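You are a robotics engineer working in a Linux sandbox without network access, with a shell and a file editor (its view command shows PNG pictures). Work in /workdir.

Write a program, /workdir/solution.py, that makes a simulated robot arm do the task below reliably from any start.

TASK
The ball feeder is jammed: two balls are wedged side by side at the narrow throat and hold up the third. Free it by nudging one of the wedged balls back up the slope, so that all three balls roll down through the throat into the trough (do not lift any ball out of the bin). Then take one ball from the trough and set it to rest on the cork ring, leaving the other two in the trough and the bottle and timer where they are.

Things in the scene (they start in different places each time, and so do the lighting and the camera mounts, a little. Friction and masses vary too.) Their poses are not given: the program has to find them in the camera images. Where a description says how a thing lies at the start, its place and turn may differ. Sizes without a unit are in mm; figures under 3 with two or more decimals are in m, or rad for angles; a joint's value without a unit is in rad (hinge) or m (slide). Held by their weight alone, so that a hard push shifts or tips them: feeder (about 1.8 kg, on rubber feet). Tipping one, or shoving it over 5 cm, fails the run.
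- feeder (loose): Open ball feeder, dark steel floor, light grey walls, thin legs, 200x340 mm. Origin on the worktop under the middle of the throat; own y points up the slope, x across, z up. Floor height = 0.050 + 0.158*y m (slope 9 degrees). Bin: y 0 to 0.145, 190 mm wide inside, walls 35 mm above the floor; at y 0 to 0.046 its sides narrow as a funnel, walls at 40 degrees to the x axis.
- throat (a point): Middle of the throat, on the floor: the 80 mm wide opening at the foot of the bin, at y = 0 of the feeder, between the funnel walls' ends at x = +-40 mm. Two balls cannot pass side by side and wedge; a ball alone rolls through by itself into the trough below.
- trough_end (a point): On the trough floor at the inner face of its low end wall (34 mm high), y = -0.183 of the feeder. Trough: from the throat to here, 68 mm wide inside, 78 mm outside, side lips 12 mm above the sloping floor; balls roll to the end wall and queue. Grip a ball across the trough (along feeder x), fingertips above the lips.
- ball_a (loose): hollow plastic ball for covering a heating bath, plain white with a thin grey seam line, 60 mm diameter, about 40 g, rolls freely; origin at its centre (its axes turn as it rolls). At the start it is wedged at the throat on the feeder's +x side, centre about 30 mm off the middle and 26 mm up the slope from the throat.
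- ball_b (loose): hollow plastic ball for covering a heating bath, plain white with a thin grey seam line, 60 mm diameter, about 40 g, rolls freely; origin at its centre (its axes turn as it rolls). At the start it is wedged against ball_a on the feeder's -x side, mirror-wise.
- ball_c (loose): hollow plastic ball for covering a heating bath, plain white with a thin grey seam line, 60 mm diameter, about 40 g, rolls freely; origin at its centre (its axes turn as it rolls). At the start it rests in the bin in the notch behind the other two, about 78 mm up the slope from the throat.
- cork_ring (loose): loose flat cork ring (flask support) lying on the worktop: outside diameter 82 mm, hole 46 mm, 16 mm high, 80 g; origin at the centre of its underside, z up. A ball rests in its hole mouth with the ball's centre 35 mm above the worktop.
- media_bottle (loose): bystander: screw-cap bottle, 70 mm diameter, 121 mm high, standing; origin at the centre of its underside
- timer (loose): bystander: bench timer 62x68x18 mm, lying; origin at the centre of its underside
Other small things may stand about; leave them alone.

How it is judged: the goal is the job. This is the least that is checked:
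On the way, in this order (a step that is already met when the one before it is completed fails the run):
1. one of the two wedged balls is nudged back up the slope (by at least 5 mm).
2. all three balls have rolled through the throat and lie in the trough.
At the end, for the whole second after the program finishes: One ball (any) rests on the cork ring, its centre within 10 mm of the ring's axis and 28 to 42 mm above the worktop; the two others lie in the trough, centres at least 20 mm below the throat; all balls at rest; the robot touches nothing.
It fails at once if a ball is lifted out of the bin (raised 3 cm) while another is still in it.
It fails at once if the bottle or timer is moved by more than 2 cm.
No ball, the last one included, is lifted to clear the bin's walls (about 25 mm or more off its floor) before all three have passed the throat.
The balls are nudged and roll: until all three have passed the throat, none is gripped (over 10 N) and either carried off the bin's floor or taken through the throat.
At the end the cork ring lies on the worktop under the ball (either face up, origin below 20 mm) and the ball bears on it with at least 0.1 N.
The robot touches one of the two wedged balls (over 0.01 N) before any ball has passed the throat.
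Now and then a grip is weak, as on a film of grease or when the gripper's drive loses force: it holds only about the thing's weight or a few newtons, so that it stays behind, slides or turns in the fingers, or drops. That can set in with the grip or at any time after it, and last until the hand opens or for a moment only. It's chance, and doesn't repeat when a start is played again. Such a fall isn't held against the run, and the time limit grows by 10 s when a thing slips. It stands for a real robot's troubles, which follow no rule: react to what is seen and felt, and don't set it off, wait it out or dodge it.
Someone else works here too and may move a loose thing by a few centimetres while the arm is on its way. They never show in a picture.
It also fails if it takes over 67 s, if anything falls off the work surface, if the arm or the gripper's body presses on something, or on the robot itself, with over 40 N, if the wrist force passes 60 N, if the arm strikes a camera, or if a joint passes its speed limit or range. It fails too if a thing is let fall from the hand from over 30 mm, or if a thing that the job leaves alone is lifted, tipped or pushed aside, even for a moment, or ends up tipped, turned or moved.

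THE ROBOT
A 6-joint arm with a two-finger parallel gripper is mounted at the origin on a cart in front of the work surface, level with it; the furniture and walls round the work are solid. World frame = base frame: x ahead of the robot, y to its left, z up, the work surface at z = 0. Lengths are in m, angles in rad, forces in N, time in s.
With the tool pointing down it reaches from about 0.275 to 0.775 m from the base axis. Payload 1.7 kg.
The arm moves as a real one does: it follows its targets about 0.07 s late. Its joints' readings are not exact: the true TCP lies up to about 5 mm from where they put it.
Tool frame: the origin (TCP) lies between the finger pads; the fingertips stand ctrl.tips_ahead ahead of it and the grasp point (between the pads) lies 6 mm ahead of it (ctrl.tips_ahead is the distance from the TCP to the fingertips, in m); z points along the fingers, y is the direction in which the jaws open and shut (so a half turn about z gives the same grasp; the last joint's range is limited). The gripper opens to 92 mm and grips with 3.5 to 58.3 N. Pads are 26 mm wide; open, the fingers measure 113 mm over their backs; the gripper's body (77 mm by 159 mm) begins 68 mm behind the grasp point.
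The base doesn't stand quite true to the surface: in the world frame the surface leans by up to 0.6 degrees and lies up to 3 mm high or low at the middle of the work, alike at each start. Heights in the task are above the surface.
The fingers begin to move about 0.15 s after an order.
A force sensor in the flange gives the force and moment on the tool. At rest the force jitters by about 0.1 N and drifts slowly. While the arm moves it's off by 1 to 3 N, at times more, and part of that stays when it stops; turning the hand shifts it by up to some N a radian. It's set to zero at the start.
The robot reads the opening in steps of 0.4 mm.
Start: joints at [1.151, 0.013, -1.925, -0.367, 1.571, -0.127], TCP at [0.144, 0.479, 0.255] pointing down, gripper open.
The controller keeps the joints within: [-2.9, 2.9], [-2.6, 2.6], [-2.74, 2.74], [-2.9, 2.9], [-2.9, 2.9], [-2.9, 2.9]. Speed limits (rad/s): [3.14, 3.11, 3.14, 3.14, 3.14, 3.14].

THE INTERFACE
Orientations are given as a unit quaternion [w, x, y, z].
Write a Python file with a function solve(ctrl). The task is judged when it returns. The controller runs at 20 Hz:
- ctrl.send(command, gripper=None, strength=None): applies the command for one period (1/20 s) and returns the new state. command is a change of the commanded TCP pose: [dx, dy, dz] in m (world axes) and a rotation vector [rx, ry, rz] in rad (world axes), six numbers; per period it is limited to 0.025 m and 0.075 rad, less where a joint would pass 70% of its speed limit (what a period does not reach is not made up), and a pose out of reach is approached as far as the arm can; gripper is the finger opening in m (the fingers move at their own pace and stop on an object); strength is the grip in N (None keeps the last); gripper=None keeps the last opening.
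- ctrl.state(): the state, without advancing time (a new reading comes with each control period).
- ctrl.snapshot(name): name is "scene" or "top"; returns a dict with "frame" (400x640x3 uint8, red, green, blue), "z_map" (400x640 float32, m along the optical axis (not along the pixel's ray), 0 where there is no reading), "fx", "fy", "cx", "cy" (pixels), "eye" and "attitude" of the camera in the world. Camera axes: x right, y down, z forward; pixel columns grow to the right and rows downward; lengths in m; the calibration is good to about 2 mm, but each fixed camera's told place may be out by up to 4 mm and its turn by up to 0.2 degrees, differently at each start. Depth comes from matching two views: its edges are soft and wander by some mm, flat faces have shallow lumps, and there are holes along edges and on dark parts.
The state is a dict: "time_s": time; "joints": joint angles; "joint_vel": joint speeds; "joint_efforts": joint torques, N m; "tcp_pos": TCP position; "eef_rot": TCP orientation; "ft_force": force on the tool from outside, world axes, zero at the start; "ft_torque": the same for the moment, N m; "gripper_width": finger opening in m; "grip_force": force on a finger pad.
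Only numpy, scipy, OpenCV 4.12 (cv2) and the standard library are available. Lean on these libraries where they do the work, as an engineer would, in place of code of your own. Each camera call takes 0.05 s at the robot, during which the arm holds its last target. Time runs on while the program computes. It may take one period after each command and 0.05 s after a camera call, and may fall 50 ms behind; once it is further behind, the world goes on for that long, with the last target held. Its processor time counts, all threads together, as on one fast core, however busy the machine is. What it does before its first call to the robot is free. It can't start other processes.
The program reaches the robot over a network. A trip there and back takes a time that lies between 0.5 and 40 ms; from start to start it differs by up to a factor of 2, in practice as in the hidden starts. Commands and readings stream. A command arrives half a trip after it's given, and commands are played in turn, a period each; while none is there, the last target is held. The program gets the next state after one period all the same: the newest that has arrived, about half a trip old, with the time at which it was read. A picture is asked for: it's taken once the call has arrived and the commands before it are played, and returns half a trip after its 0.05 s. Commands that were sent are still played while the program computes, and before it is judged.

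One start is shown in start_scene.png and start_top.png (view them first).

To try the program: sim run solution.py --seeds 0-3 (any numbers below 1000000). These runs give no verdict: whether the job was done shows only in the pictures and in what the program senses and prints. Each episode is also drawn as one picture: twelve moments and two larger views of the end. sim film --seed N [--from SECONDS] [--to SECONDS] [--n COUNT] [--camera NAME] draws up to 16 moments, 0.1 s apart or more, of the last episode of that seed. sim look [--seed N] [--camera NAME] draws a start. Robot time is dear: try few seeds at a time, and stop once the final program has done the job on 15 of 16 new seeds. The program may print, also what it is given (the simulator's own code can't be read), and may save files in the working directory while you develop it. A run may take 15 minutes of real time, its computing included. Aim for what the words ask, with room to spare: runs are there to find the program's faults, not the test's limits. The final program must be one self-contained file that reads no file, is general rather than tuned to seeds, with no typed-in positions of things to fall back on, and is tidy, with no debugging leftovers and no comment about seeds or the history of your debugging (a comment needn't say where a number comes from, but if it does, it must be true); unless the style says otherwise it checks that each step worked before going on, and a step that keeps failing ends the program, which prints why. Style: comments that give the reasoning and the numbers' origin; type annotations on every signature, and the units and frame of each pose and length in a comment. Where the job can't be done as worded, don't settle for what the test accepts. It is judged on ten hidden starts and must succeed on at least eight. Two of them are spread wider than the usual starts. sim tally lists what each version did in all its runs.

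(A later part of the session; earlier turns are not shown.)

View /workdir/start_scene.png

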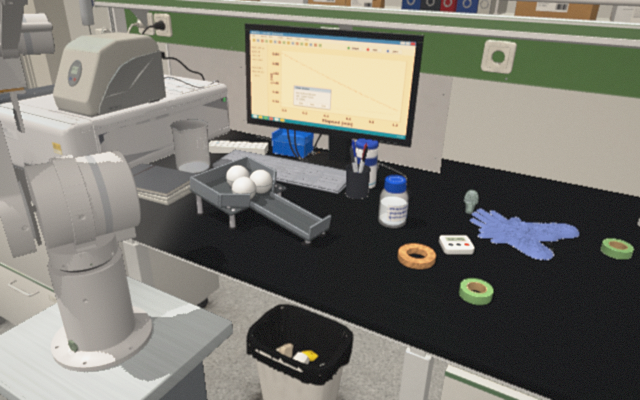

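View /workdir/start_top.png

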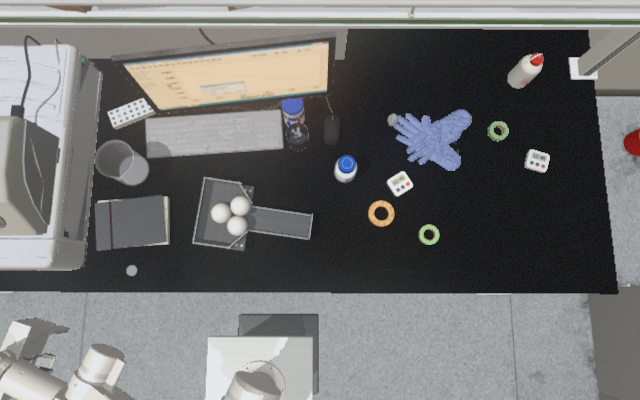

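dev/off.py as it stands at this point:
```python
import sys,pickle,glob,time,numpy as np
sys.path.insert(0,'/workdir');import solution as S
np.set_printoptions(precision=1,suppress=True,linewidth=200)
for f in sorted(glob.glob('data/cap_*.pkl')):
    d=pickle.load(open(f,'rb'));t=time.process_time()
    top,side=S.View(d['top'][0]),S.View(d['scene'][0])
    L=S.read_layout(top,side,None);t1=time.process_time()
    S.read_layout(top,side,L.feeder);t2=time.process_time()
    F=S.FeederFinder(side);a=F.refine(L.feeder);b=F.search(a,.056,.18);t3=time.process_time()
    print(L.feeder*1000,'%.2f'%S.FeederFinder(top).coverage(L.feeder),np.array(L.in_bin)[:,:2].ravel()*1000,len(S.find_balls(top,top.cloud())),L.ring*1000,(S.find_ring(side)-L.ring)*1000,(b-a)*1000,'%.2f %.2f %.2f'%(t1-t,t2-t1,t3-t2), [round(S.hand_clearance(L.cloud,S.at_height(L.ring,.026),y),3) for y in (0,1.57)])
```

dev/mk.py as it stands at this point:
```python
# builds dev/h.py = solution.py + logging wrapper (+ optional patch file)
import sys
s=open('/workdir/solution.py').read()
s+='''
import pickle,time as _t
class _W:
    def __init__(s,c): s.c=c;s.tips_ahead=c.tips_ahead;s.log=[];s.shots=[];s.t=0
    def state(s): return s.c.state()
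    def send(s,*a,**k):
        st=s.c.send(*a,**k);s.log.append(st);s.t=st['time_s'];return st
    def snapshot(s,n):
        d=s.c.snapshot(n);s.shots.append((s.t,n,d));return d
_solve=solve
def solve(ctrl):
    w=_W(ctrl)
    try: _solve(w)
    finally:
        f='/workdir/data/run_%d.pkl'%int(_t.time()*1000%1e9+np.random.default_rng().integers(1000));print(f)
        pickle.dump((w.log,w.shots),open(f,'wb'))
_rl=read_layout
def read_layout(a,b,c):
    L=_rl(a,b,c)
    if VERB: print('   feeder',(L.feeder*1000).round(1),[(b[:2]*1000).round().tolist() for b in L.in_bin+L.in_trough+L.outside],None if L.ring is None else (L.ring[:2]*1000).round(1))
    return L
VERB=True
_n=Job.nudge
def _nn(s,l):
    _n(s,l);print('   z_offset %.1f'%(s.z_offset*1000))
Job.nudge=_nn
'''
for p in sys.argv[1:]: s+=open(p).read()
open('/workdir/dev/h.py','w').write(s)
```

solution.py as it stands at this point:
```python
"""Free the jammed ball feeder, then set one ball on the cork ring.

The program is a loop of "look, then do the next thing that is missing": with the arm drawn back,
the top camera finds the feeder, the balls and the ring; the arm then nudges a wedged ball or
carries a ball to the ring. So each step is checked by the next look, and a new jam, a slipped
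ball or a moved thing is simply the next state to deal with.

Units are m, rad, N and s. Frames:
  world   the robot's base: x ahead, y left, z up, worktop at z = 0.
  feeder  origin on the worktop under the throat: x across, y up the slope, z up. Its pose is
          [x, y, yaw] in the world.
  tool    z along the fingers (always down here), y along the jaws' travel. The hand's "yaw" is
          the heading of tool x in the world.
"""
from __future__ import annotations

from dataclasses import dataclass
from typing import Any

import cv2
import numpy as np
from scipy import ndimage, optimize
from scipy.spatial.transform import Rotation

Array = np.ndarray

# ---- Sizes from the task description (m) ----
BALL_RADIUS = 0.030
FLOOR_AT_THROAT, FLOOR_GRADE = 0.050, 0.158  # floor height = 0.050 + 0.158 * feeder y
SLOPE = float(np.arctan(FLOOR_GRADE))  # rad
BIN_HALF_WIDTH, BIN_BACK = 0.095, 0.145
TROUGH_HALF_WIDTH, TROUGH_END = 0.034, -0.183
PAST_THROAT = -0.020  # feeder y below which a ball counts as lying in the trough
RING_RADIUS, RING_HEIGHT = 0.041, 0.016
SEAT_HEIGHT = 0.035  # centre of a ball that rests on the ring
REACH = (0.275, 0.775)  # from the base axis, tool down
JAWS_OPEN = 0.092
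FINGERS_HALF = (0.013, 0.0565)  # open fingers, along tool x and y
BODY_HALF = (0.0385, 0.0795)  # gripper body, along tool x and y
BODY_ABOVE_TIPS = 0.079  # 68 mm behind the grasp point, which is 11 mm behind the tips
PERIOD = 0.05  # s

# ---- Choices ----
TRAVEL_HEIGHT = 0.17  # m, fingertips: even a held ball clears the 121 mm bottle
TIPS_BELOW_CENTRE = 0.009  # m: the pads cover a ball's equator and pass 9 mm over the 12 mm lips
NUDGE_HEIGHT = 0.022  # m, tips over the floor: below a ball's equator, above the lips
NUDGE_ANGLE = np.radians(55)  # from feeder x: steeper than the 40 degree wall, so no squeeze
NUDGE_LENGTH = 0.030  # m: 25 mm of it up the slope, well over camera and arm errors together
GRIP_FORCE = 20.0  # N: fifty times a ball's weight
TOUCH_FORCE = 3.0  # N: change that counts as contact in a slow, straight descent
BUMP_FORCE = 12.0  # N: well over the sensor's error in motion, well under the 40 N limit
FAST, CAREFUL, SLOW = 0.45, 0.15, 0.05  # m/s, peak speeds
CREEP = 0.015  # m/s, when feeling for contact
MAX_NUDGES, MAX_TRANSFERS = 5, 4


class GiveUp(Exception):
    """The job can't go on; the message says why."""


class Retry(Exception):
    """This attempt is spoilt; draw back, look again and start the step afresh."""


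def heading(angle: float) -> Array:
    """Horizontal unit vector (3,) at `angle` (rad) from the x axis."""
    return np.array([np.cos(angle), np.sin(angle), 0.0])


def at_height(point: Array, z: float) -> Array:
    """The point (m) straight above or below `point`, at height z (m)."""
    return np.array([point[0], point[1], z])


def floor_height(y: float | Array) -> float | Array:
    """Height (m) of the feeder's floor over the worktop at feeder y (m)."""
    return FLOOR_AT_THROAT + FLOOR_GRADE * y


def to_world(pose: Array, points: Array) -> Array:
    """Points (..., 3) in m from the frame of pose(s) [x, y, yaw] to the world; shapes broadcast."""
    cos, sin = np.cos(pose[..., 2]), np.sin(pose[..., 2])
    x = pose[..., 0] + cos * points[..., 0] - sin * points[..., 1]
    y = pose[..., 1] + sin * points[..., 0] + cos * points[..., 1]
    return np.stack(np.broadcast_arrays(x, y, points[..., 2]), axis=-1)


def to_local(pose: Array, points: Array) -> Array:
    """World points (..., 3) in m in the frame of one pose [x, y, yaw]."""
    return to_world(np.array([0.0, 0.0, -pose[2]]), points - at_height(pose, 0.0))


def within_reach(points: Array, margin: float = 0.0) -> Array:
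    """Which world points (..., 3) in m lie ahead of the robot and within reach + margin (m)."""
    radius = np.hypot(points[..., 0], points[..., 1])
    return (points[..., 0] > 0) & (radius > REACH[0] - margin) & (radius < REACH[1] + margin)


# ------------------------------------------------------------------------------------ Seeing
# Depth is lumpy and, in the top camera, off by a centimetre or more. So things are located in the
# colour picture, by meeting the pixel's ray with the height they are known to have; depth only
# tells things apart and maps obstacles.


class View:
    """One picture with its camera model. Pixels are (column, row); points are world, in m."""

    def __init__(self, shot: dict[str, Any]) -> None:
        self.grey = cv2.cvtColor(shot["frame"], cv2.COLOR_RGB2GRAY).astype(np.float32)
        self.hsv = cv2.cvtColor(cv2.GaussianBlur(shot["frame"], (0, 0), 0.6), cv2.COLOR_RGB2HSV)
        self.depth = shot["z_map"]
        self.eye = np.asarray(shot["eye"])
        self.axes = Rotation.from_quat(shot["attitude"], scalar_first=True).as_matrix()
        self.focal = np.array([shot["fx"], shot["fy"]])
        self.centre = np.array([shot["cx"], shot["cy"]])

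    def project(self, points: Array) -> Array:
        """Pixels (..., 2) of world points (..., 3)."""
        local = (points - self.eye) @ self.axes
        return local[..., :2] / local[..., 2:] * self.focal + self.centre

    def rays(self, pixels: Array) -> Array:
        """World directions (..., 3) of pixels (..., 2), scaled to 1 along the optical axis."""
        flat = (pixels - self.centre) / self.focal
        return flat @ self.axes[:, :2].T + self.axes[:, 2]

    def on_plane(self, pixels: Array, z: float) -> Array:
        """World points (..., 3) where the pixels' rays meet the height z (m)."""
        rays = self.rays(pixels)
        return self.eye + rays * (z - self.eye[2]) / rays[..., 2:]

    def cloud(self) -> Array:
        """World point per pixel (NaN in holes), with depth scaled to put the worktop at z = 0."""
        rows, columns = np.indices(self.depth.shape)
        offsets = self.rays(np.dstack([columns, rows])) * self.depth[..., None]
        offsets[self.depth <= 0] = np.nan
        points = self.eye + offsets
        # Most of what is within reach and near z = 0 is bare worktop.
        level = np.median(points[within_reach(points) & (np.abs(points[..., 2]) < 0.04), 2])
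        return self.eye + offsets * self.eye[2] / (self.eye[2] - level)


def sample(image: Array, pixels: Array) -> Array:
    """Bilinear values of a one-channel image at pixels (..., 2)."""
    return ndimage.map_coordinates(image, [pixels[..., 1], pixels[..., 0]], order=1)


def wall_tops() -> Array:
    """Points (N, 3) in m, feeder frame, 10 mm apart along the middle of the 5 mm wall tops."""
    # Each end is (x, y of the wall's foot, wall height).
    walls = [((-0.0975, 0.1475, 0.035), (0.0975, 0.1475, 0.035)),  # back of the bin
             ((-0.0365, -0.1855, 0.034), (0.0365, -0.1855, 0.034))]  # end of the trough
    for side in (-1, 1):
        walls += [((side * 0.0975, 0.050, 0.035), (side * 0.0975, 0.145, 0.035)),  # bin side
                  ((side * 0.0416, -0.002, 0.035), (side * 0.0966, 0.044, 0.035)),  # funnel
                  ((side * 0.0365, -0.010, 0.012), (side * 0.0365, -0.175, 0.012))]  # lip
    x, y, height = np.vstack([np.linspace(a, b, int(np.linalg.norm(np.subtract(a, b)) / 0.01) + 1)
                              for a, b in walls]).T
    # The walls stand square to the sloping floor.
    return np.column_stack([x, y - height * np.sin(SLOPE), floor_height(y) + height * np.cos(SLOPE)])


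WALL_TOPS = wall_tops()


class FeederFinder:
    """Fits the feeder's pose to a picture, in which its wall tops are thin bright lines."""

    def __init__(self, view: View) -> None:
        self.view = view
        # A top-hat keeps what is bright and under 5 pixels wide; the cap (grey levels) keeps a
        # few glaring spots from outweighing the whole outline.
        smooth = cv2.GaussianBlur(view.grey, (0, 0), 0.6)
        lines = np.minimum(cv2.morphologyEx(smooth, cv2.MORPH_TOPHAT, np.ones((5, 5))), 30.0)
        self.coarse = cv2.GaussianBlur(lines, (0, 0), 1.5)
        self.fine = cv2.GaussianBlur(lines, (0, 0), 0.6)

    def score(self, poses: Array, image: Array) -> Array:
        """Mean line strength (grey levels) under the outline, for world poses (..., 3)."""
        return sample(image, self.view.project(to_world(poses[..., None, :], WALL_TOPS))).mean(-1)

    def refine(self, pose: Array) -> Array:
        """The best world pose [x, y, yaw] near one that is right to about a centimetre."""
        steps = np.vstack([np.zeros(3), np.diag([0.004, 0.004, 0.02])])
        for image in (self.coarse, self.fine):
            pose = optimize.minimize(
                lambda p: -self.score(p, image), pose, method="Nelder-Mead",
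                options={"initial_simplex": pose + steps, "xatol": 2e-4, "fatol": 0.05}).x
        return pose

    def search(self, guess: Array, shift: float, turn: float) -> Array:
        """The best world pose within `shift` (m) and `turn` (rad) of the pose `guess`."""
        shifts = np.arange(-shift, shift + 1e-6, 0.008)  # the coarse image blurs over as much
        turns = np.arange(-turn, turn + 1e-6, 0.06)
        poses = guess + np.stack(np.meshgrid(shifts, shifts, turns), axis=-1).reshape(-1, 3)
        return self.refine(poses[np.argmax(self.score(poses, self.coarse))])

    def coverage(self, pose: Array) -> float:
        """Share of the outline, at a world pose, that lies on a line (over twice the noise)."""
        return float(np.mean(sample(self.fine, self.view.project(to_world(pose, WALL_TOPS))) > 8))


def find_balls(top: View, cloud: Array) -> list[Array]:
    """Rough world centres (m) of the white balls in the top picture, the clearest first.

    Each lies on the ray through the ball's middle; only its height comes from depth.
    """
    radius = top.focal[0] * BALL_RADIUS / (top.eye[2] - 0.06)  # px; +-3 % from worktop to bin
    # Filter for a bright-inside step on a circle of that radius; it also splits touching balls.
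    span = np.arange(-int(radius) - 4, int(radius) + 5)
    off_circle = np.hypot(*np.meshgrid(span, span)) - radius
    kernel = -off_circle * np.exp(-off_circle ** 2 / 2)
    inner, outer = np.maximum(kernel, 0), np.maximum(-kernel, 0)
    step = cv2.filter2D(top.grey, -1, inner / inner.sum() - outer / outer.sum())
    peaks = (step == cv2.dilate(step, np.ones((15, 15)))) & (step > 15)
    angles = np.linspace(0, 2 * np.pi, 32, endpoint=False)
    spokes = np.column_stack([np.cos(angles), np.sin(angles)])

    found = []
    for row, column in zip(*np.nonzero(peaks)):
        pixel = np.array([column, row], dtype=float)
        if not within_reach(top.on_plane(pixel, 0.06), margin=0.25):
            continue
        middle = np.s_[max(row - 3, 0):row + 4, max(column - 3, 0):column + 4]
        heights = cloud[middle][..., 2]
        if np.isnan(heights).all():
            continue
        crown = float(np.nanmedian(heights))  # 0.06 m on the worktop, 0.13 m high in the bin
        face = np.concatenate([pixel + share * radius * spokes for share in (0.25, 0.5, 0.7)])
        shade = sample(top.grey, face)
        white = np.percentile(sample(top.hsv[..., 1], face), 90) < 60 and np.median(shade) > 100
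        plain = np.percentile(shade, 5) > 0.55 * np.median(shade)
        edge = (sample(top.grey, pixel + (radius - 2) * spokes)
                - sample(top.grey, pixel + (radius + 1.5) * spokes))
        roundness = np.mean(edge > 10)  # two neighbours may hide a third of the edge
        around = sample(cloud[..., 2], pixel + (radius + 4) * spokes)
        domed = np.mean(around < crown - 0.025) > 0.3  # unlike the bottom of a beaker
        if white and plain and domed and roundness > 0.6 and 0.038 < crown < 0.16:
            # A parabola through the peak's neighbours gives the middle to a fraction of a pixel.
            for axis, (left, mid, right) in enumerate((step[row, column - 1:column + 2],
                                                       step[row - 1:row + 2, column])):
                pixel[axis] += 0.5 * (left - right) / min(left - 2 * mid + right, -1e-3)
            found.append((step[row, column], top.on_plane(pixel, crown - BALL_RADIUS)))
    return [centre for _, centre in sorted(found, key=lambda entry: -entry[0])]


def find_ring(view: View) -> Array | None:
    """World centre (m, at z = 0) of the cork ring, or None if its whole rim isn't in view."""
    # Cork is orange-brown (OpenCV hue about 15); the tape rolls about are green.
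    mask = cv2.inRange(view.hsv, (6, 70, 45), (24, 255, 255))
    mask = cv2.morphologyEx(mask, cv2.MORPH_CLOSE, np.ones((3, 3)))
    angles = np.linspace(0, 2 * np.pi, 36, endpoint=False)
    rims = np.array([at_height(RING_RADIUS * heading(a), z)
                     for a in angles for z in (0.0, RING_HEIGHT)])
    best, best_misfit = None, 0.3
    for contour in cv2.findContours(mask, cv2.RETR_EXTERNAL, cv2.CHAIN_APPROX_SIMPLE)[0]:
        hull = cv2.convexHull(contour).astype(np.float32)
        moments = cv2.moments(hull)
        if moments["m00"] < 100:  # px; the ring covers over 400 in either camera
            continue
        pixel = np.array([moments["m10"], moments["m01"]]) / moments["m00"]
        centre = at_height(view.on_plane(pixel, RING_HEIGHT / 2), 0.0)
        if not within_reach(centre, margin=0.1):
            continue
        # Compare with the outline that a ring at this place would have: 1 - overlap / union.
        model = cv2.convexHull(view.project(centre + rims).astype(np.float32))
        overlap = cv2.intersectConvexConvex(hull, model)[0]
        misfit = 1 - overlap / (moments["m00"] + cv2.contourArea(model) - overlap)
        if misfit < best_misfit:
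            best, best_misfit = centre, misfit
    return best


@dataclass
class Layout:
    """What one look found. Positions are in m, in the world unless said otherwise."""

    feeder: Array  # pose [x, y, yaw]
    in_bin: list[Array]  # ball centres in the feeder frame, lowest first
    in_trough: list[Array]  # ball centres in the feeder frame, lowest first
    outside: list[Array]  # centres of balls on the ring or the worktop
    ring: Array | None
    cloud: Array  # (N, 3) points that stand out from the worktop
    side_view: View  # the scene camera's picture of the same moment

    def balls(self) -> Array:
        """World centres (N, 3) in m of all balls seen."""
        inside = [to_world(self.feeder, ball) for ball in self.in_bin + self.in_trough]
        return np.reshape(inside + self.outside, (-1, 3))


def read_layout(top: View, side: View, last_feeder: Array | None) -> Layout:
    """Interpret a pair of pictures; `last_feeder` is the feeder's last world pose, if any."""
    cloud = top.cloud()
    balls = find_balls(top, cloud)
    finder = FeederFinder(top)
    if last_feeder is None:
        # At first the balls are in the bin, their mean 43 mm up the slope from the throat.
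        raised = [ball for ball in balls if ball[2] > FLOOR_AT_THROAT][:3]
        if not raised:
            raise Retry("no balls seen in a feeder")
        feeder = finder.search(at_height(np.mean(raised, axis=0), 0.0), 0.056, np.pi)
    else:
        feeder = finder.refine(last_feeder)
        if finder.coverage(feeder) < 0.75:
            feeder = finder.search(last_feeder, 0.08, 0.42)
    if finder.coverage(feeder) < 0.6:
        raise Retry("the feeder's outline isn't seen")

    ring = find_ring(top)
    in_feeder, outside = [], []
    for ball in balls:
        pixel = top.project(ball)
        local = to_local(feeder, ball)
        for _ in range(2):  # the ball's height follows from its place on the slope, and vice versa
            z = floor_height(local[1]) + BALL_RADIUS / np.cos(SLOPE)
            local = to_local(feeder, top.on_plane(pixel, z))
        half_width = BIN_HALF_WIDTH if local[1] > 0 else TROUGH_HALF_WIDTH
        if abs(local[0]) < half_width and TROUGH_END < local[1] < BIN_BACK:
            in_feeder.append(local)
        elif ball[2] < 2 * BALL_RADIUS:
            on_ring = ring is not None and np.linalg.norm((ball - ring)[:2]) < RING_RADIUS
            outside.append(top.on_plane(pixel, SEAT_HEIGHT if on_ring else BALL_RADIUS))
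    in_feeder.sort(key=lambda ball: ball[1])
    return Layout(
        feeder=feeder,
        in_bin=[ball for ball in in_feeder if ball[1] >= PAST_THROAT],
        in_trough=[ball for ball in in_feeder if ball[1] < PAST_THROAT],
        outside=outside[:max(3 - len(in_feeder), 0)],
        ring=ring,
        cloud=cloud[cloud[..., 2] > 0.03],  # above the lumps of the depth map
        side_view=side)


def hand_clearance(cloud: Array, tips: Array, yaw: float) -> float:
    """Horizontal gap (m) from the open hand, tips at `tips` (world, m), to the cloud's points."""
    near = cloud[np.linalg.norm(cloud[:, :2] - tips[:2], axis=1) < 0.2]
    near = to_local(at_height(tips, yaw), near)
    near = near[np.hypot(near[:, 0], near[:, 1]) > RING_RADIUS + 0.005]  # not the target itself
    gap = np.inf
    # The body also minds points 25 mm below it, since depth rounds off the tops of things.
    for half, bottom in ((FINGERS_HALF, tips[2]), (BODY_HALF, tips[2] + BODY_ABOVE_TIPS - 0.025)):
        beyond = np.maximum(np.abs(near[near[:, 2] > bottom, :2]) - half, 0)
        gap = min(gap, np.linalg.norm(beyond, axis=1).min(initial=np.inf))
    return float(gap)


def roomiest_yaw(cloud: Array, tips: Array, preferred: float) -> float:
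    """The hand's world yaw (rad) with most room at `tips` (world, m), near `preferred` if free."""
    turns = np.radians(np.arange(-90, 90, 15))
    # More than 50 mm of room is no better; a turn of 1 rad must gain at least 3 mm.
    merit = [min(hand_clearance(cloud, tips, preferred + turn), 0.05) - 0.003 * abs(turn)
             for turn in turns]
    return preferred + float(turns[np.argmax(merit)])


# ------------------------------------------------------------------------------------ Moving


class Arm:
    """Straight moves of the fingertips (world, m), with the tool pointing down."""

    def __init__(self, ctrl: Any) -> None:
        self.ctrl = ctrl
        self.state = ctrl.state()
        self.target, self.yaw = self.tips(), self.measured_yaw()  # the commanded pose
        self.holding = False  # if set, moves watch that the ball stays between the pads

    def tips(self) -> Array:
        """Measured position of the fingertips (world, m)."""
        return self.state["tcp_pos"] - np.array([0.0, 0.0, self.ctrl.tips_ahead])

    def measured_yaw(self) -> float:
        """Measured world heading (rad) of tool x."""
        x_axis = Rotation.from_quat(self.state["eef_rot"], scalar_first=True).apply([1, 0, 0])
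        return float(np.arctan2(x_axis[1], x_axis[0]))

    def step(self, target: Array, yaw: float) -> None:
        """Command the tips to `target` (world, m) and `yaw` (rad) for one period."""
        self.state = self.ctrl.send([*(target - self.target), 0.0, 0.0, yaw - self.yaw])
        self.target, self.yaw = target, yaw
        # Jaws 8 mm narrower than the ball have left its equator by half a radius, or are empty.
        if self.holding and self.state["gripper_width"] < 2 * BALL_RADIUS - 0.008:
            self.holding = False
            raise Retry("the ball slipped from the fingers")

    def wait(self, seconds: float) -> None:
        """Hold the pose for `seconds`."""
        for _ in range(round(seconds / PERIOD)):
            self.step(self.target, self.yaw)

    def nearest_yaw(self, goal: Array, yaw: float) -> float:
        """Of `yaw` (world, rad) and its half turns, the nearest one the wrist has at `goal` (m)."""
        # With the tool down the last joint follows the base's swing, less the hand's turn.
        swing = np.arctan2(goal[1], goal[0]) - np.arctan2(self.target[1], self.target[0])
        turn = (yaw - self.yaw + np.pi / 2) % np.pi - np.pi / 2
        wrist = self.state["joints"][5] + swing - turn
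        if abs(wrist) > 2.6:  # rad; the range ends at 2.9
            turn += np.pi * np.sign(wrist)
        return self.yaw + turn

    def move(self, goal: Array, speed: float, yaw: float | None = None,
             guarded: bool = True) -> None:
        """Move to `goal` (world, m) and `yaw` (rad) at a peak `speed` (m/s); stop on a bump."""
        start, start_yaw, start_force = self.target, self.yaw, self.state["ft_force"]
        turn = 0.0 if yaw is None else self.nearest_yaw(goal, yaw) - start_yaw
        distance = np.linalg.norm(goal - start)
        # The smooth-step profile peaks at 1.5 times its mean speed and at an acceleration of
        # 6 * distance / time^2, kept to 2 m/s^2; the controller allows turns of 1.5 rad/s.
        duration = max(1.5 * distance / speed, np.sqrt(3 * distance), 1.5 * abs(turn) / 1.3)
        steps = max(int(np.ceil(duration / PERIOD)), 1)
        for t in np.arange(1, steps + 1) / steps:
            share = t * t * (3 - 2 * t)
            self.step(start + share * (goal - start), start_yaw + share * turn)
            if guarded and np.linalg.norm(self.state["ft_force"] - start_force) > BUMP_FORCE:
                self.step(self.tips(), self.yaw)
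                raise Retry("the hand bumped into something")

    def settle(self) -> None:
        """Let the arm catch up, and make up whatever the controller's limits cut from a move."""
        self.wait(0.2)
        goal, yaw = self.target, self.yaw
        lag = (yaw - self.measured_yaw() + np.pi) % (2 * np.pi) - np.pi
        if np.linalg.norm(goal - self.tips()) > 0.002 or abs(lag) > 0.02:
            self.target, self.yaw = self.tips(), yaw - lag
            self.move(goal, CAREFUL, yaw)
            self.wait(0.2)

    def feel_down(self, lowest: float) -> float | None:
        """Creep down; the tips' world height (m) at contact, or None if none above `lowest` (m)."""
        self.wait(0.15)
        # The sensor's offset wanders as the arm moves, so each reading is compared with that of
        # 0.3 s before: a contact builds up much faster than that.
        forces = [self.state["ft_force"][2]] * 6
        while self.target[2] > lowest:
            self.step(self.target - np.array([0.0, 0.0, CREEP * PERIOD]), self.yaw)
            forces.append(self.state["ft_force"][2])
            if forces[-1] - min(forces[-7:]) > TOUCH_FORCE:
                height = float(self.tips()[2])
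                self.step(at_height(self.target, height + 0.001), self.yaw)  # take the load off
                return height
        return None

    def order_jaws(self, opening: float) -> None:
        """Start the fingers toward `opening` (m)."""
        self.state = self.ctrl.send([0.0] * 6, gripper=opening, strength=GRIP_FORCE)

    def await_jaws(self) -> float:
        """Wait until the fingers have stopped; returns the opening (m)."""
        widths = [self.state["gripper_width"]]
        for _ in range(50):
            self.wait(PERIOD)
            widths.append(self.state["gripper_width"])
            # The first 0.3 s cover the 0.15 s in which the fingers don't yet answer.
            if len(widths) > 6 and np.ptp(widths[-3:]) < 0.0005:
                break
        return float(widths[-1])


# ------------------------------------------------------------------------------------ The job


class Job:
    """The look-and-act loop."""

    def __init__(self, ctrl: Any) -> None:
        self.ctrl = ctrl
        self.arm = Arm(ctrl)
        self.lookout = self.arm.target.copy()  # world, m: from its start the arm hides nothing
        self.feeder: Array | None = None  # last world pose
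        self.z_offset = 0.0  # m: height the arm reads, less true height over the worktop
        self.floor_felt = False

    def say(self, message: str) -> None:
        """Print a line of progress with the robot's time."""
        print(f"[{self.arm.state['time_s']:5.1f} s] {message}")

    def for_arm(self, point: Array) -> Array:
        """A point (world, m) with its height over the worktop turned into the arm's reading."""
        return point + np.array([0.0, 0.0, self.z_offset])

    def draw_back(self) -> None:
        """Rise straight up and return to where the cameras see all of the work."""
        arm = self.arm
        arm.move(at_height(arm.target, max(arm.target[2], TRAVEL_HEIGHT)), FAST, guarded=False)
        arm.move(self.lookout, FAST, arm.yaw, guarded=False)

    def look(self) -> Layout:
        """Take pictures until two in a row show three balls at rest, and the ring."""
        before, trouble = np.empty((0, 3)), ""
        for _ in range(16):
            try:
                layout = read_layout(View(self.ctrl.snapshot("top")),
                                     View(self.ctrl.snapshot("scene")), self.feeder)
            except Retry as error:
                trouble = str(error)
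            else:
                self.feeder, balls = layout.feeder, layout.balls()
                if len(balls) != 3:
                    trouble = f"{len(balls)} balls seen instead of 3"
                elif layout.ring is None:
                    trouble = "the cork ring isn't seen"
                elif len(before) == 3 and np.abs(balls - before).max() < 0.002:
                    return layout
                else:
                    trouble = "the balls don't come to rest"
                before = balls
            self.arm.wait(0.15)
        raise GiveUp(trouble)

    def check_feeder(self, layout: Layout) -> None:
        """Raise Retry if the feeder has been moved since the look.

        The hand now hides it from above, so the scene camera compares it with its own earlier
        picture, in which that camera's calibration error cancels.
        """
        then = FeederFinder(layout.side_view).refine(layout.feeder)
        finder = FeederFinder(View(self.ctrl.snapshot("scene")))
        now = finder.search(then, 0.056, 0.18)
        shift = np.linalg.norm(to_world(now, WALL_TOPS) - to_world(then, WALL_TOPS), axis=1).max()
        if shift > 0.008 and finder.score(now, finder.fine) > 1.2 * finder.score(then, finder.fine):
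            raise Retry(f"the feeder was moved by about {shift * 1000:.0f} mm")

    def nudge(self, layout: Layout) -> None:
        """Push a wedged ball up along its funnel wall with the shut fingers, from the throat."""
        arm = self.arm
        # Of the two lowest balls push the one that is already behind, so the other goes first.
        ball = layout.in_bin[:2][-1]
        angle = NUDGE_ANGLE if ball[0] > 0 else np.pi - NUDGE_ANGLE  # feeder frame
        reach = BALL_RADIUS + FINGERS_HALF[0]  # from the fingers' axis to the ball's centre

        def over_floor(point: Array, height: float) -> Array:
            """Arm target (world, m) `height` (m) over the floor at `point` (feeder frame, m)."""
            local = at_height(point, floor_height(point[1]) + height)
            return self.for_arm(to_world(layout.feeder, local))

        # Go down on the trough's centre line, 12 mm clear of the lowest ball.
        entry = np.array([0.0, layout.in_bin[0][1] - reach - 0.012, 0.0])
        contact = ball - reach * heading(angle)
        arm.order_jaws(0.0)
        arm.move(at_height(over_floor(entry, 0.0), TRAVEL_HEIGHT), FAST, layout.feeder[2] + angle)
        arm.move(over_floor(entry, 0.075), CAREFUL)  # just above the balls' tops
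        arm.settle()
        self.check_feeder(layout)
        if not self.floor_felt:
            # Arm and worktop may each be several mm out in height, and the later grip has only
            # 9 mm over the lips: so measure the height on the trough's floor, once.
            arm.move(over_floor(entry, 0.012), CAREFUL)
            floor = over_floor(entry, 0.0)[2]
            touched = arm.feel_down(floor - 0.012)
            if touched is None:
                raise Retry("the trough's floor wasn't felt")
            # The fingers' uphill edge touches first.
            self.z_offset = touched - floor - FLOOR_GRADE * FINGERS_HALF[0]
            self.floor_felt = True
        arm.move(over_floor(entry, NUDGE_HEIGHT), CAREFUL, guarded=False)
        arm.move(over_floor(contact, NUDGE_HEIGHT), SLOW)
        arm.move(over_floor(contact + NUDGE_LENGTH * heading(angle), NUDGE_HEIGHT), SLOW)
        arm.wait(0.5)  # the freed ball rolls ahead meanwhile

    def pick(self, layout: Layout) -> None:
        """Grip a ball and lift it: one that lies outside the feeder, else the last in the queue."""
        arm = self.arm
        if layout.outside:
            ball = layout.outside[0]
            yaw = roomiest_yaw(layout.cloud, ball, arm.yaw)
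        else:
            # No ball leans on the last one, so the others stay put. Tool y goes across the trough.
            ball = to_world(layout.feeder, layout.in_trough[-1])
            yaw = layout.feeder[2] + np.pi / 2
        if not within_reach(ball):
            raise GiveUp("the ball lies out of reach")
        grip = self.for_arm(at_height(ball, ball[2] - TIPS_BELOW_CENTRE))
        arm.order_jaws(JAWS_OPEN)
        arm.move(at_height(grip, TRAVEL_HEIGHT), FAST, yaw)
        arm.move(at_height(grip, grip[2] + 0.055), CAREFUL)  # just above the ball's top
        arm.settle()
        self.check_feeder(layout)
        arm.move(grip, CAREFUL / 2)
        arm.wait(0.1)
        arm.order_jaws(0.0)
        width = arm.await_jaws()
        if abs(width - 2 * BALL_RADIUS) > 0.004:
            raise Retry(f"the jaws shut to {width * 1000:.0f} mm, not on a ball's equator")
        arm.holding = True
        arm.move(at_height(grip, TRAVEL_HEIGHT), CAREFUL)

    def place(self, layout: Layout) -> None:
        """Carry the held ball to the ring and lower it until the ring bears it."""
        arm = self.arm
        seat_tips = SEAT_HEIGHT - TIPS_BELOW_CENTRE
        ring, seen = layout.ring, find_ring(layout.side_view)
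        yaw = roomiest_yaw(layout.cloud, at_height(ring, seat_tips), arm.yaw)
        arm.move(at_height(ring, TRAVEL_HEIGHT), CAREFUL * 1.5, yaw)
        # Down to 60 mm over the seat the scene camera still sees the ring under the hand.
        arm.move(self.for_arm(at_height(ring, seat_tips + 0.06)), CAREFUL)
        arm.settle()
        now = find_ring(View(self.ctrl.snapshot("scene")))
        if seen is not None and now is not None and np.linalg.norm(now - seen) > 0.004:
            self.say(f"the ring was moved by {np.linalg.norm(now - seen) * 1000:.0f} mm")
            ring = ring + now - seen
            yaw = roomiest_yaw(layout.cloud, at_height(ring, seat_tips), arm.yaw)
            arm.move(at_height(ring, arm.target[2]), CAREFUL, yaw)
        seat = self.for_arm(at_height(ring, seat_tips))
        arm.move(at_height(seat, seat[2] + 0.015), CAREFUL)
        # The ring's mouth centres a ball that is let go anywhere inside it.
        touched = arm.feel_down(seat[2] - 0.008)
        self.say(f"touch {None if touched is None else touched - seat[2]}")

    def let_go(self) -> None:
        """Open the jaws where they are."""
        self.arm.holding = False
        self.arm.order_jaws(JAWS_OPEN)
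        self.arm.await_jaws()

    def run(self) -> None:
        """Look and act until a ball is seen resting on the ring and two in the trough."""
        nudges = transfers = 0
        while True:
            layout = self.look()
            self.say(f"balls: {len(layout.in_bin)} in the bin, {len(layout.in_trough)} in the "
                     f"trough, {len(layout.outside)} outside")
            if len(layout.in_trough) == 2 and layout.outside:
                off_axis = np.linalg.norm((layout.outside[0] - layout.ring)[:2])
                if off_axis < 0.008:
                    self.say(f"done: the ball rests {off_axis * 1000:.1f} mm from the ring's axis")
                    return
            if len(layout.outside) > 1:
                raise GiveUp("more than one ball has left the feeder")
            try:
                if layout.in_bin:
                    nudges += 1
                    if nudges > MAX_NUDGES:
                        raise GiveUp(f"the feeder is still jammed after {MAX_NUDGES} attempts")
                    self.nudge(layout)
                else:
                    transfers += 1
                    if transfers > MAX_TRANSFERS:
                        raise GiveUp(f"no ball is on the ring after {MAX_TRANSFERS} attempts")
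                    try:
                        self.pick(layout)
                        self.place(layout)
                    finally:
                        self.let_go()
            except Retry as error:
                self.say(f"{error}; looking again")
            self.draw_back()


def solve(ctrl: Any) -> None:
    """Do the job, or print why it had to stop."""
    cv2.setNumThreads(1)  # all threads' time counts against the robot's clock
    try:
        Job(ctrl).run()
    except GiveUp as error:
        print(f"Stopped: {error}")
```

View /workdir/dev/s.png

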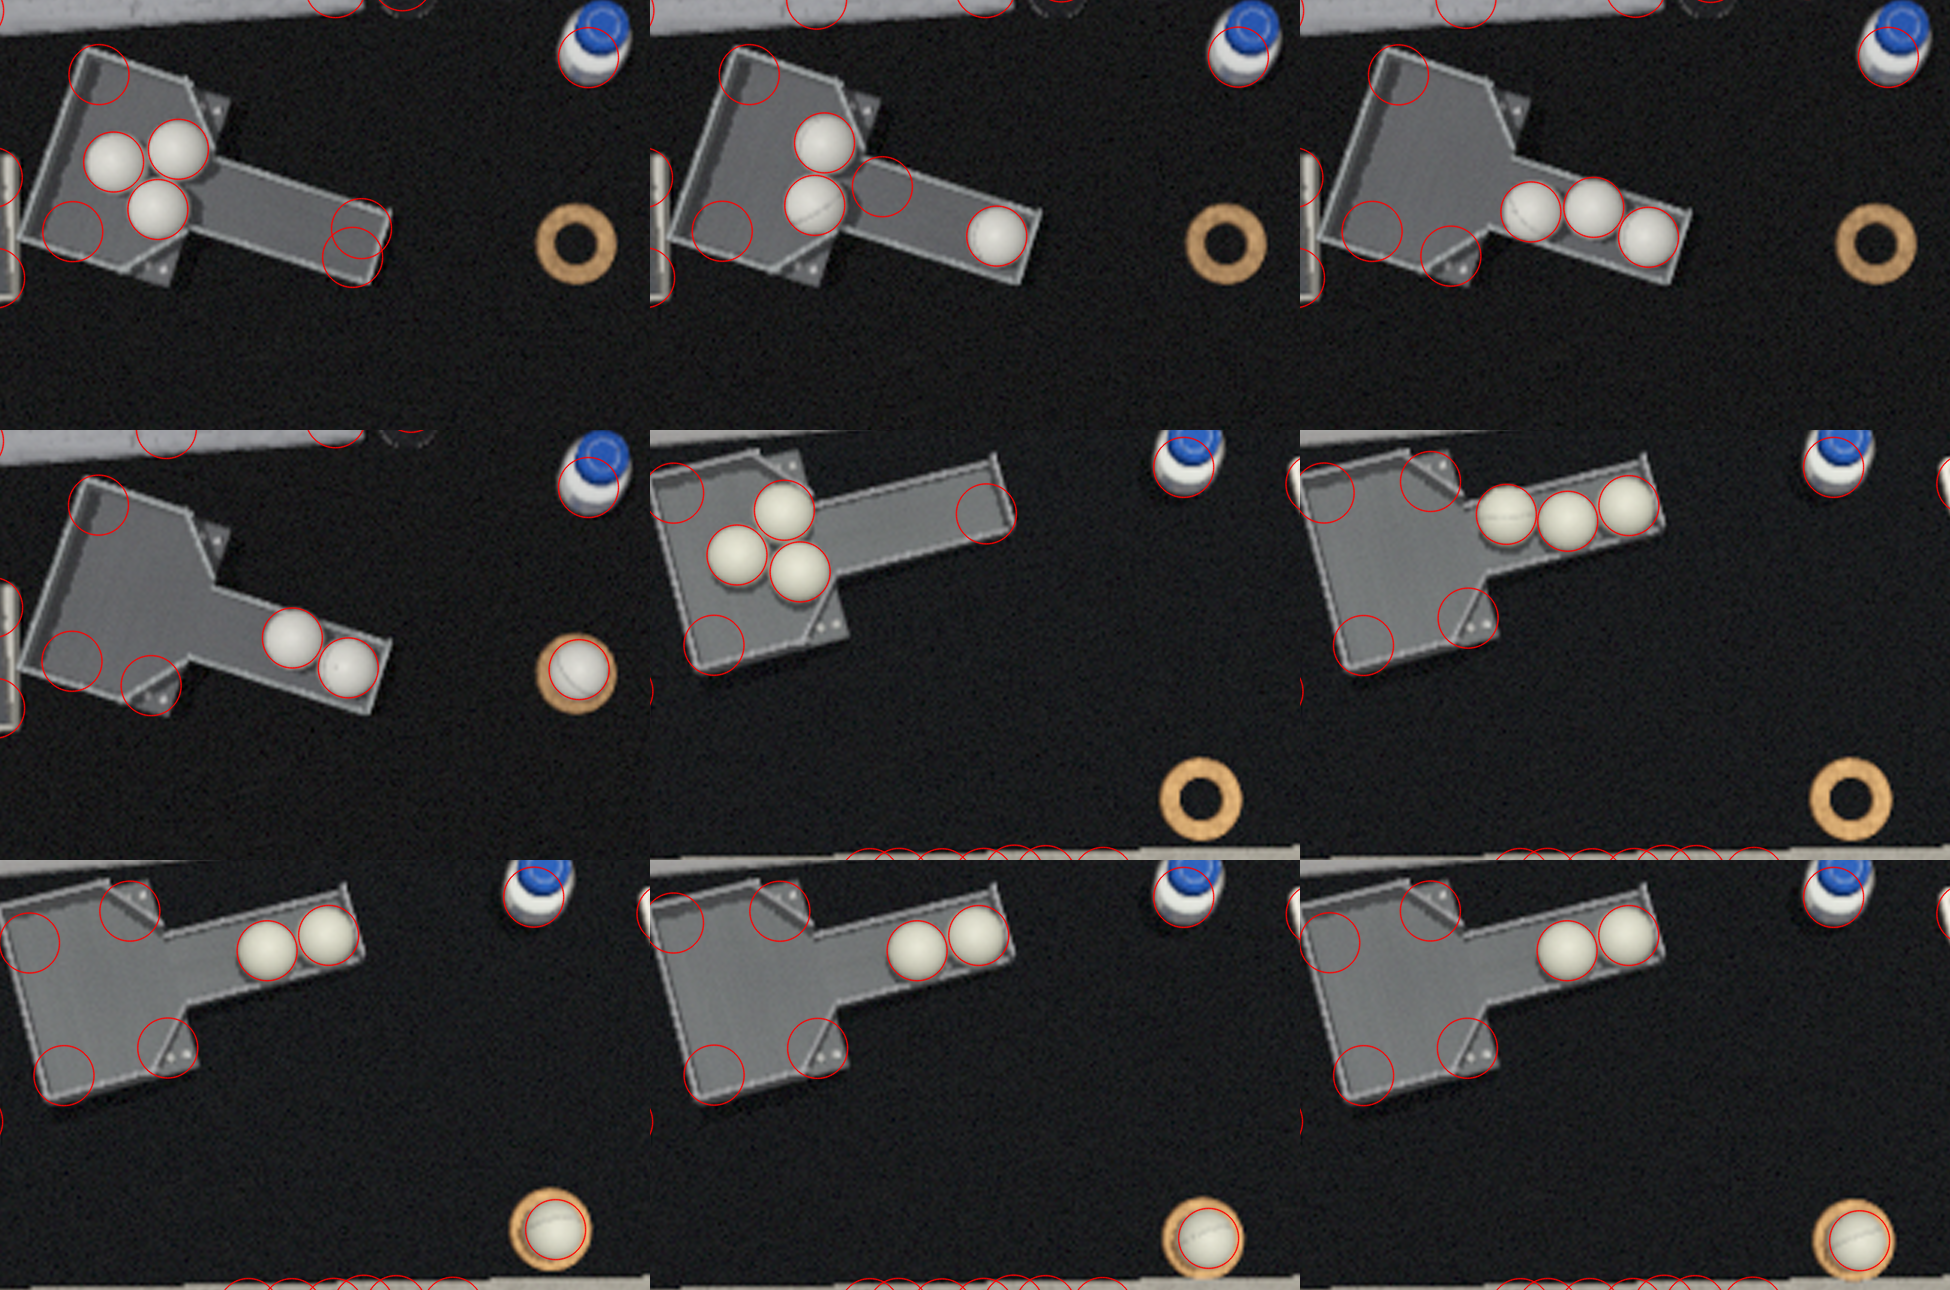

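```bash
cd /workdir; python3 - <<'E'
s=open('solution.py').read()
a=s.index('    radius = top.focal[0]');b=s.index('def find_ring')
s=s[:a]+'''    radius = top.focal[0] * BALL_RADIUS / (top.eye[2] - 0.06)  # px; +-3 % from worktop to bin
    # In the darkest colour channel cork is dark, and the opening wipes out the thin wall tops.
    white = cv2.morphologyEx(cv2.GaussianBlur(top.whiteness, (0, 0), 0.5), cv2.MORPH_OPEN,
                             cv2.getStructuringElement(cv2.MORPH_ELLIPSE, (5, 5)))
    # Roundness: how well the gradients on a ball-sized circle point to its middle. Only their
    # direction counts (above 8 grey levels per pixel), so a strong edge nearby can't pull the fit.
    gx, gy = cv2.Sobel(white, -1, 1, 0, scale=1 / 8), cv2.Sobel(white, -1, 0, 1, scale=1 / 8)
    strength = np.hypot(gx, gy) + 8
    span = np.arange(-int(radius) - 4, int(radius) + 5)
    dx, dy = np.meshgrid(span, span)
    distance = np.maximum(np.hypot(dx, dy), 1)
    band = np.exp(-0.5 * ((distance - radius + 0.5) / 0.8) ** 2)
    band /= band.sum() * distance
    roundness = -(cv2.filter2D(gx / strength, -1, band * dx)
                  + cv2.filter2D(gy / strength, -1, band * dy))
    # Measured: balls score over 0.6, a beaker's bottom 0.4.
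    peaks = (roundness == cv2.dilate(roundness, np.ones((15, 15)))) & (roundness > 0.5)

    found = []
    for row, column in np.argwhere(peaks[6:-6, 6:-6]) + 6:
        pixel = np.array([column, row], dtype=float)
        heights = cloud[row - 3:row + 4, column - 3:column + 4, 2]
        if np.isnan(heights).all() or not within_reach(top.on_plane(pixel, 0.06), margin=0.1):
            continue
        crown = float(np.nanmedian(heights))  # 0.06 m on the worktop, 0.13 m high in the bin
        face = top.whiteness[row - 5:row + 6, column - 5:column + 6]
        plain_white = np.median(face) > 100 and np.percentile(face, 10) > 0.6 * np.median(face)
        if plain_white and 0.04 < crown < 0.16:
            # A parabola through the peak's neighbours gives the middle to a fraction of a pixel.
            for axis, (left, mid, right) in enumerate((roundness[row, column - 1:column + 2],
                                                       roundness[row - 1:row + 2, column])):
                pixel[axis] += 0.5 * (left - right) / min(left - 2 * mid + right, -1e-6)
            found.append((roundness[row, column], top.on_plane(pixel, crown - BALL_RADIUS)))
    return [centre for _, centre in sorted(found, key=lambda entry: -entry[0])]


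'''+s[b:]
s=s.replace('''        self.hsv =''','''        self.whiteness = shot["frame"].min(axis=2).astype(np.float32)  # the darkest channel
        self.hsv =''')
s=s.replace('''        arm.order_jaws(0.0)
        width''','''        arm.order_jaws(0.052)
        width''').replace("2 * BALL_RADIUS - 0.008:","2 * BALL_RADIUS - 0.005:")
open('solution.py','w').write(s)
E
cat > dev/o3.py <<'E'
import sys,pickle,glob,numpy as np
sys.path.insert(0,'/workdir');import solution as S
np.set_printoptions(precision=0,suppress=True,linewidth=200)
for f in sorted(glob.glob('data/run*')):
    t0=-9;last=None
    for t,n,d in pickle.load(open(f,'rb'))[1]:
        if n=='top':
            v=S.View(d);L=S.read_layout(v,v,last);last=L.feeder;nb=len(S.find_balls(v,v.cloud()))
            if t>t0+3 or nb!=3: print('%.1f'%t,nb,[b[:2]*1000 for b in L.in_bin+L.in_trough],[(b-L.ring)[:2]*1000 for b in L.outside])
            t0=t
E
python3 dev/o3.py; python3 dev/off.py | cut -c1-75
cat > dev/drop.py <<'E'

def _place(s,l):
    arm=s.arm;g=at_height(l.ring,TRAVEL_HEIGHT);st=arm.target
    d=(g-st)/np.linalg.norm(g-st);n=0;arm.holding=False
    while np.linalg.norm(arm.target-g)>.10:
        n+=1;arm.step(arm.target+d*min(n*.002,.0075),arm.yaw)
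    arm.order_jaws(.092)
    for _ in range(4): arm.step(arm.target+d*.0075,arm.yaw)
    print('dropped at',arm.target,d)
    arm.wait(.3);s.draw_back()
    for _ in range(8):
        v=View(s.ctrl.snapshot('top'));print(round(arm.state['time_s'],1),[(b*1000).round().tolist() for b in find_balls(v,v.cloud())]);arm.wait(.6)
    Job.place=_op
    raise Retry('test drop')
_op=Job.place
Job.place=_place
E
python3 dev/mk.py dev/drop.py; sim run dev/h.py --seeds 2-3 --film
```

```text
0.0 3 [array([-31.,  27.]), array([32., 27.]), array([ 0., 82.])] []
9.8 3 [array([-25.,  22.]), array([37., 33.]), array([   1., -156.])] []
18.4 3 [array([  -1., -158.]), array([ 11., -98.]), array([-12., -41.])] []
33.5 3 [array([  -1., -158.]), array([ 11., -97.])] [array([ 1., -1.])]
0.0 3 [array([34., 26.]), array([-30.,  26.]), array([ 1., 80.])] []
9.9 3 [array([  -9., -161.]), array([-10., -97.]), array([ 12., -41.])] []
26.1 3 [array([  -9., -161.]), array([ -9., -97.])] [array([ 0., -3.])]
40.1 3 [array([  -9., -161.]), array([ -9., -97.])] [array([ 0., -3.])]
50.5 3 [array([  -9., -161.]), array([ -9., -97.])] [array([-0., -4.])]
[608.8 -70.2  49.7] 0.90 [ 34.1  24.3 -31.1  25.1   1.   79.9] 3 [ 405.9 -2
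[ 538.2  100.5 -293.6] 0.99 [-31.3  26.9  32.   27.    0.2  81.9] 3 [ 492.7
[595.3 105.4 267.7] 0.96 [ 34.1  25.6 -30.5  26.4   1.5  80.2] 3 [ 328.8 -2
[ 523.1   33.2 -246.5] 1.00 [ 31.6  27.5 -32.   27.6   0.3  83.2] 3 [ 619.5
[ 532.3  -12.4 -132. ] 0.99 [ 32.5  25.6 -31.2  26.3   0.9  80.7] 3 [ 539.2
[ 550.8   72.9 -254.8] 1.00 [ 32.2  26.4 -31.1  26.5   0.6  81.1] 3 [ 464.2
[522.3  21.9 -72.4] 1.00 [-31.   26.3  32.7  26.4   0.6  80.9] 3 [ 373.5 -2
[ 440.5   79.5 -162.1] 1.00 [-31.6  26.7  31.6  26.8  -0.1  80.5] 3 [ 631.7
seed 2: ran (44.46 s, 0.27 s of it while the program computed)
  peaks (forces smoothed over 0.04 s; joint_speed as a share of its limit): {'wrist_N': 14.16, 'joint_speed': 0.48}; upsets: ['cork_ring was moved 19 mm at 17.4 s']
  printed:
       feeder [ 523.1   33.2 -246.5] [[32.0, 27.0], [-32.0, 28.0], [0.0, 83.0]] [ 619.5 -291.7]
       feeder [ 523.1   33.3 -246.2] [[32.0, 28.0], [-32.0, 28.0], [0.0, 83.0]] [ 619.5 -291.6]
    [  0.5 s] balls: 3 in the bin, 0 in the trough, 0 outside
       z_offset 0.5
       feeder [ 523.2   33.1 -248.3] [[-7.0, -158.0], [-11.0, -96.0], [12.0, -39.0]] [ 619.5 -291.6]
       feeder [ 523.2   33.1 -248.3] [[-7.0, -158.0], [-11.0, -96.0], [12.0, -39.0]] [ 619.5 -291.6]
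    [ 10.2 s] balls: 0 in the bin, 3 in the trough, 0 outside
    dropped at [ 0.5975281  -0.22563967  0.17      ] [ 0.31611849 -0.94871972  0.        ]
    20.8 [[579.0, -85.0, 28.0], [489.0, -56.0, 60.0], [479.0, -118.0, 49.0]]
    21.5 [[580.0, -85.0, 24.0], [489.0, -56.0, 61.0], [479.0, -118.0, 49.0]]
    22.1 [[579.0, -85.0, 24.0], [489.0, -56.0, 63.0], [478.0, -118.0, 51.0]]
    22.8 [[579.0, -85.0, 25.0], [489.0, -56.0, 61.0], [478.0, -118.0, 51.0]]
    23.4 [[579.0, -85.0, 28.0], [489.0, -56.0, 61.0], [478.0, -118.0, 52.0]]
    24.1 [[580.0, -85.0, 24.0], [490.0, -56.0, 59.0], [479.0, -118.0, 49.0]]
    24.8 [[579.0, -85.0, 25.0], [489.0, -56.0, 61.0], [479.0, -118.0, 49.0]]
    25.4 [[579.0, -85.0, 25.0], [489.0, -56.0, 61.0], [478.0, -118.0, 50.0]]
    [ 26.5 s] test drop; looking again
       feeder [ 522.9   33.1 -248. ] [[-6.0, -158.0], [-11.0, -95.0], [578.0, -85.0]] [ 637.  -302.2]
       feeder [ 522.9   33.1 -248.1] [[-6.0, -158.0], [-11.0, -95.0], [578.0, -85.0]] [ 637.1 -302.4]
    [ 26.8 s] balls: 0 in the bin, 2 in the trough, 1 outside
    [ 38.4 s] touch -0.002314489030257154
       feeder [ 522.9   33.1 -248.1] [[-7.0, -158.0], [-11.0, -95.0], [642.0, -301.0]] [ 639.3 -300.4]
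       feeder [ 522.9   33.1 -248.1] [[-7.0, -158.0], [-11.0, -95.0], [642.0, -301.0]] [ 639.2 -300.2]
    [ 43.0 s] balls: 0 in the bin, 2 in the trough, 1 outside
    [ 43.0 s] done: the ball rests 2.6 mm from the ring's axis
    /workdir/data/run_216655072.pkl
seed 3: stopped at 41.88 s: the program stopped with an error, or used up its computing time (41.88 s, 0.27 s of it while the program computed)
  peaks (forces smoothed over 0.04 s; joint_speed as a share of its limit): {'wrist_N': 12.45, 'joint_speed': 0.5}; upsets: ['cork_ring was moved 25 mm at 2.9 s']
  printed:
    Traceback (most recent call last):
      File "/workdir/dev/h.py", line 670, in solve
        pickle.dump((w.log,w.shots),open(f,'wb'))
        ~~~~~~~~~~~^^^^^^^^^^^^^^^^^^^^^^^^^^^^^^
    OSError: [Errno 27] File too large
       feeder [608.8 -70.2  49.7] [[34.0, 24.0], [-31.0, 25.0], [1.0, 80.0]] [ 405.9 -240.2]
       feeder [608.8 -70.2  49.6] [[34.0, 24.0], [-31.0, 25.0], [1.0, 80.0]] [ 405.8 -240.1]
    [  0.5 s] balls: 3 in the bin, 0 in the trough, 0 outside
       z_offset -1.1
       feeder [608.8 -70.7  50.1] [[20.0, 14.0], [-40.0, 36.0], [12.0, -159.0]] [ 393.1 -218.7]
       feeder [608.8 -70.7  50.2] [[20.0, 14.0], [-40.0, 36.0], [12.0, -159.0]] [ 393.1 -218.7]
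    [ 11.2 s] balls: 2 in the bin, 1 in the trough, 0 outside
       z_offset -1.1
       feeder [608.8 -70.3  49. ] [[13.0, -162.0], [-12.0, -102.0], [13.0, -45.0]] [ 393.3 -218.7]
       feeder [608.8 -70.3  48.9] [[13.0, -162.0], [-12.0, -102.0], [12.0, -45.0]] [ 393.3 -218.7]
    [ 21.2 s] balls: 0 in the bin, 3 in the trough, 0 outside
    dropped at [ 0.45541102 -0.19057703  0.17      ] [-0.91083063 -0.41278029  0.        ]
    31.8 [[630.0, -231.0, 51.0], [604.0, -171.0, 62.0]]
    32.5 [[630.0, -231.0, 51.0], [604.0, -171.0, 61.0]]
    33.1 [[631.0, -231.0, 48.0], [604.0, -171.0, 61.0]]
    33.8 [[630.0, -231.0, 51.0], [604.0, -171.0, 60.0]]
    34.5 [[630.0, -231.0, 52.0], [604.0, -171.0, 59.0]]
    35.1 [[630.0, -231.0, 50.0], [604.0, -171.0, 60.0]]
    35.8 [[630.0, -231.0, 52.0], [604.0, -171.0, 60.0]]
    36.5 [[630.0, -231.0, 53.0], [604.0, -171.0, 62.0]]
    [ 37.5 s] test drop; looking again
       feeder [608.8 -70.3  48.9] [[13.0, -162.0], [-11.0, -101.0]] [ 392.6 -218.9]
       feeder [608.8 -70.3  49.1] [[13.0, -162.0], [-11.0, -101.0]] [ 392.5 -218.7]
       feeder [608.8 -70.2  49.3] [[13.0, -162.0], [-11.0, -101.0]] [ 392.5 -218.8]
       feeder [608.8 -70.2  49.6] [[13.0, -162.0], [-11.0, -101.0]] [ 392.6 -218.7]
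       feeder [608.8 -70.2  49.4] [[13.0, -162.0], [-11.0, -101.0]] [ 392.5 -218.8]
       feeder [608.8 -70.2  49.7] [[13.0, -162.0], [-11.0, -101.0]] [ 392.5 -218.7]
       feeder [608.8 -70.3  49.6] [[13.0, -162.0], [-11.0, -101.0]] [ 392.5 -218.8]
       feeder [608.8 -70.2  49.4] [[13.0, -162.0], [-11.0, -101.0]] [ 392.6 -218.8]
       feeder [608.8 -70.2  49.5] [[13.0, -162.0], [-11.0, -101.0]] [ 392.6 -218.7]
       feeder [608.8 -70.3  49.5] [[13.0, -162.0], [-11.0, -101.0]] [ 392.5 -218.8]
       feeder [608.8 -70.2  49.2] [[13.0, -162.0], [-11.0, -101.0]] [ 392.5 -218.8]
       feeder [608.8 -70.2  49.5] [[13.0, -162.0], [-11.0, -101.0]] [ 392.5 -218.8]
       feeder [608.8 -70.2  49.6] [[13.0, -162.0], [-11.0, -101.0]] [ 392.5 -218.7]
       feeder [608.8 -70.2  49.4] [[13.0, -162.0], [-11.0, -101.0]] [ 392.5 -218.9]
       feeder [608.8 -70.4  49.1] [[13.0, -161.0], [-11.0, -100.0]] [ 392.6 -218.9]
       feeder [608.8 -70.2  49.6] [[13.0, -162.0], [-11.0, -101.0]] [ 392.5 -218.7]
    Stopped: 2 balls seen instead of 3
    /workdir/data/run_216679376.pkl
seed 2 drawn, picture: /workdir/pics/film_12_2.png
seed 3 drawn, picture: /workdir/pics/film_12_3.png
2 run
```

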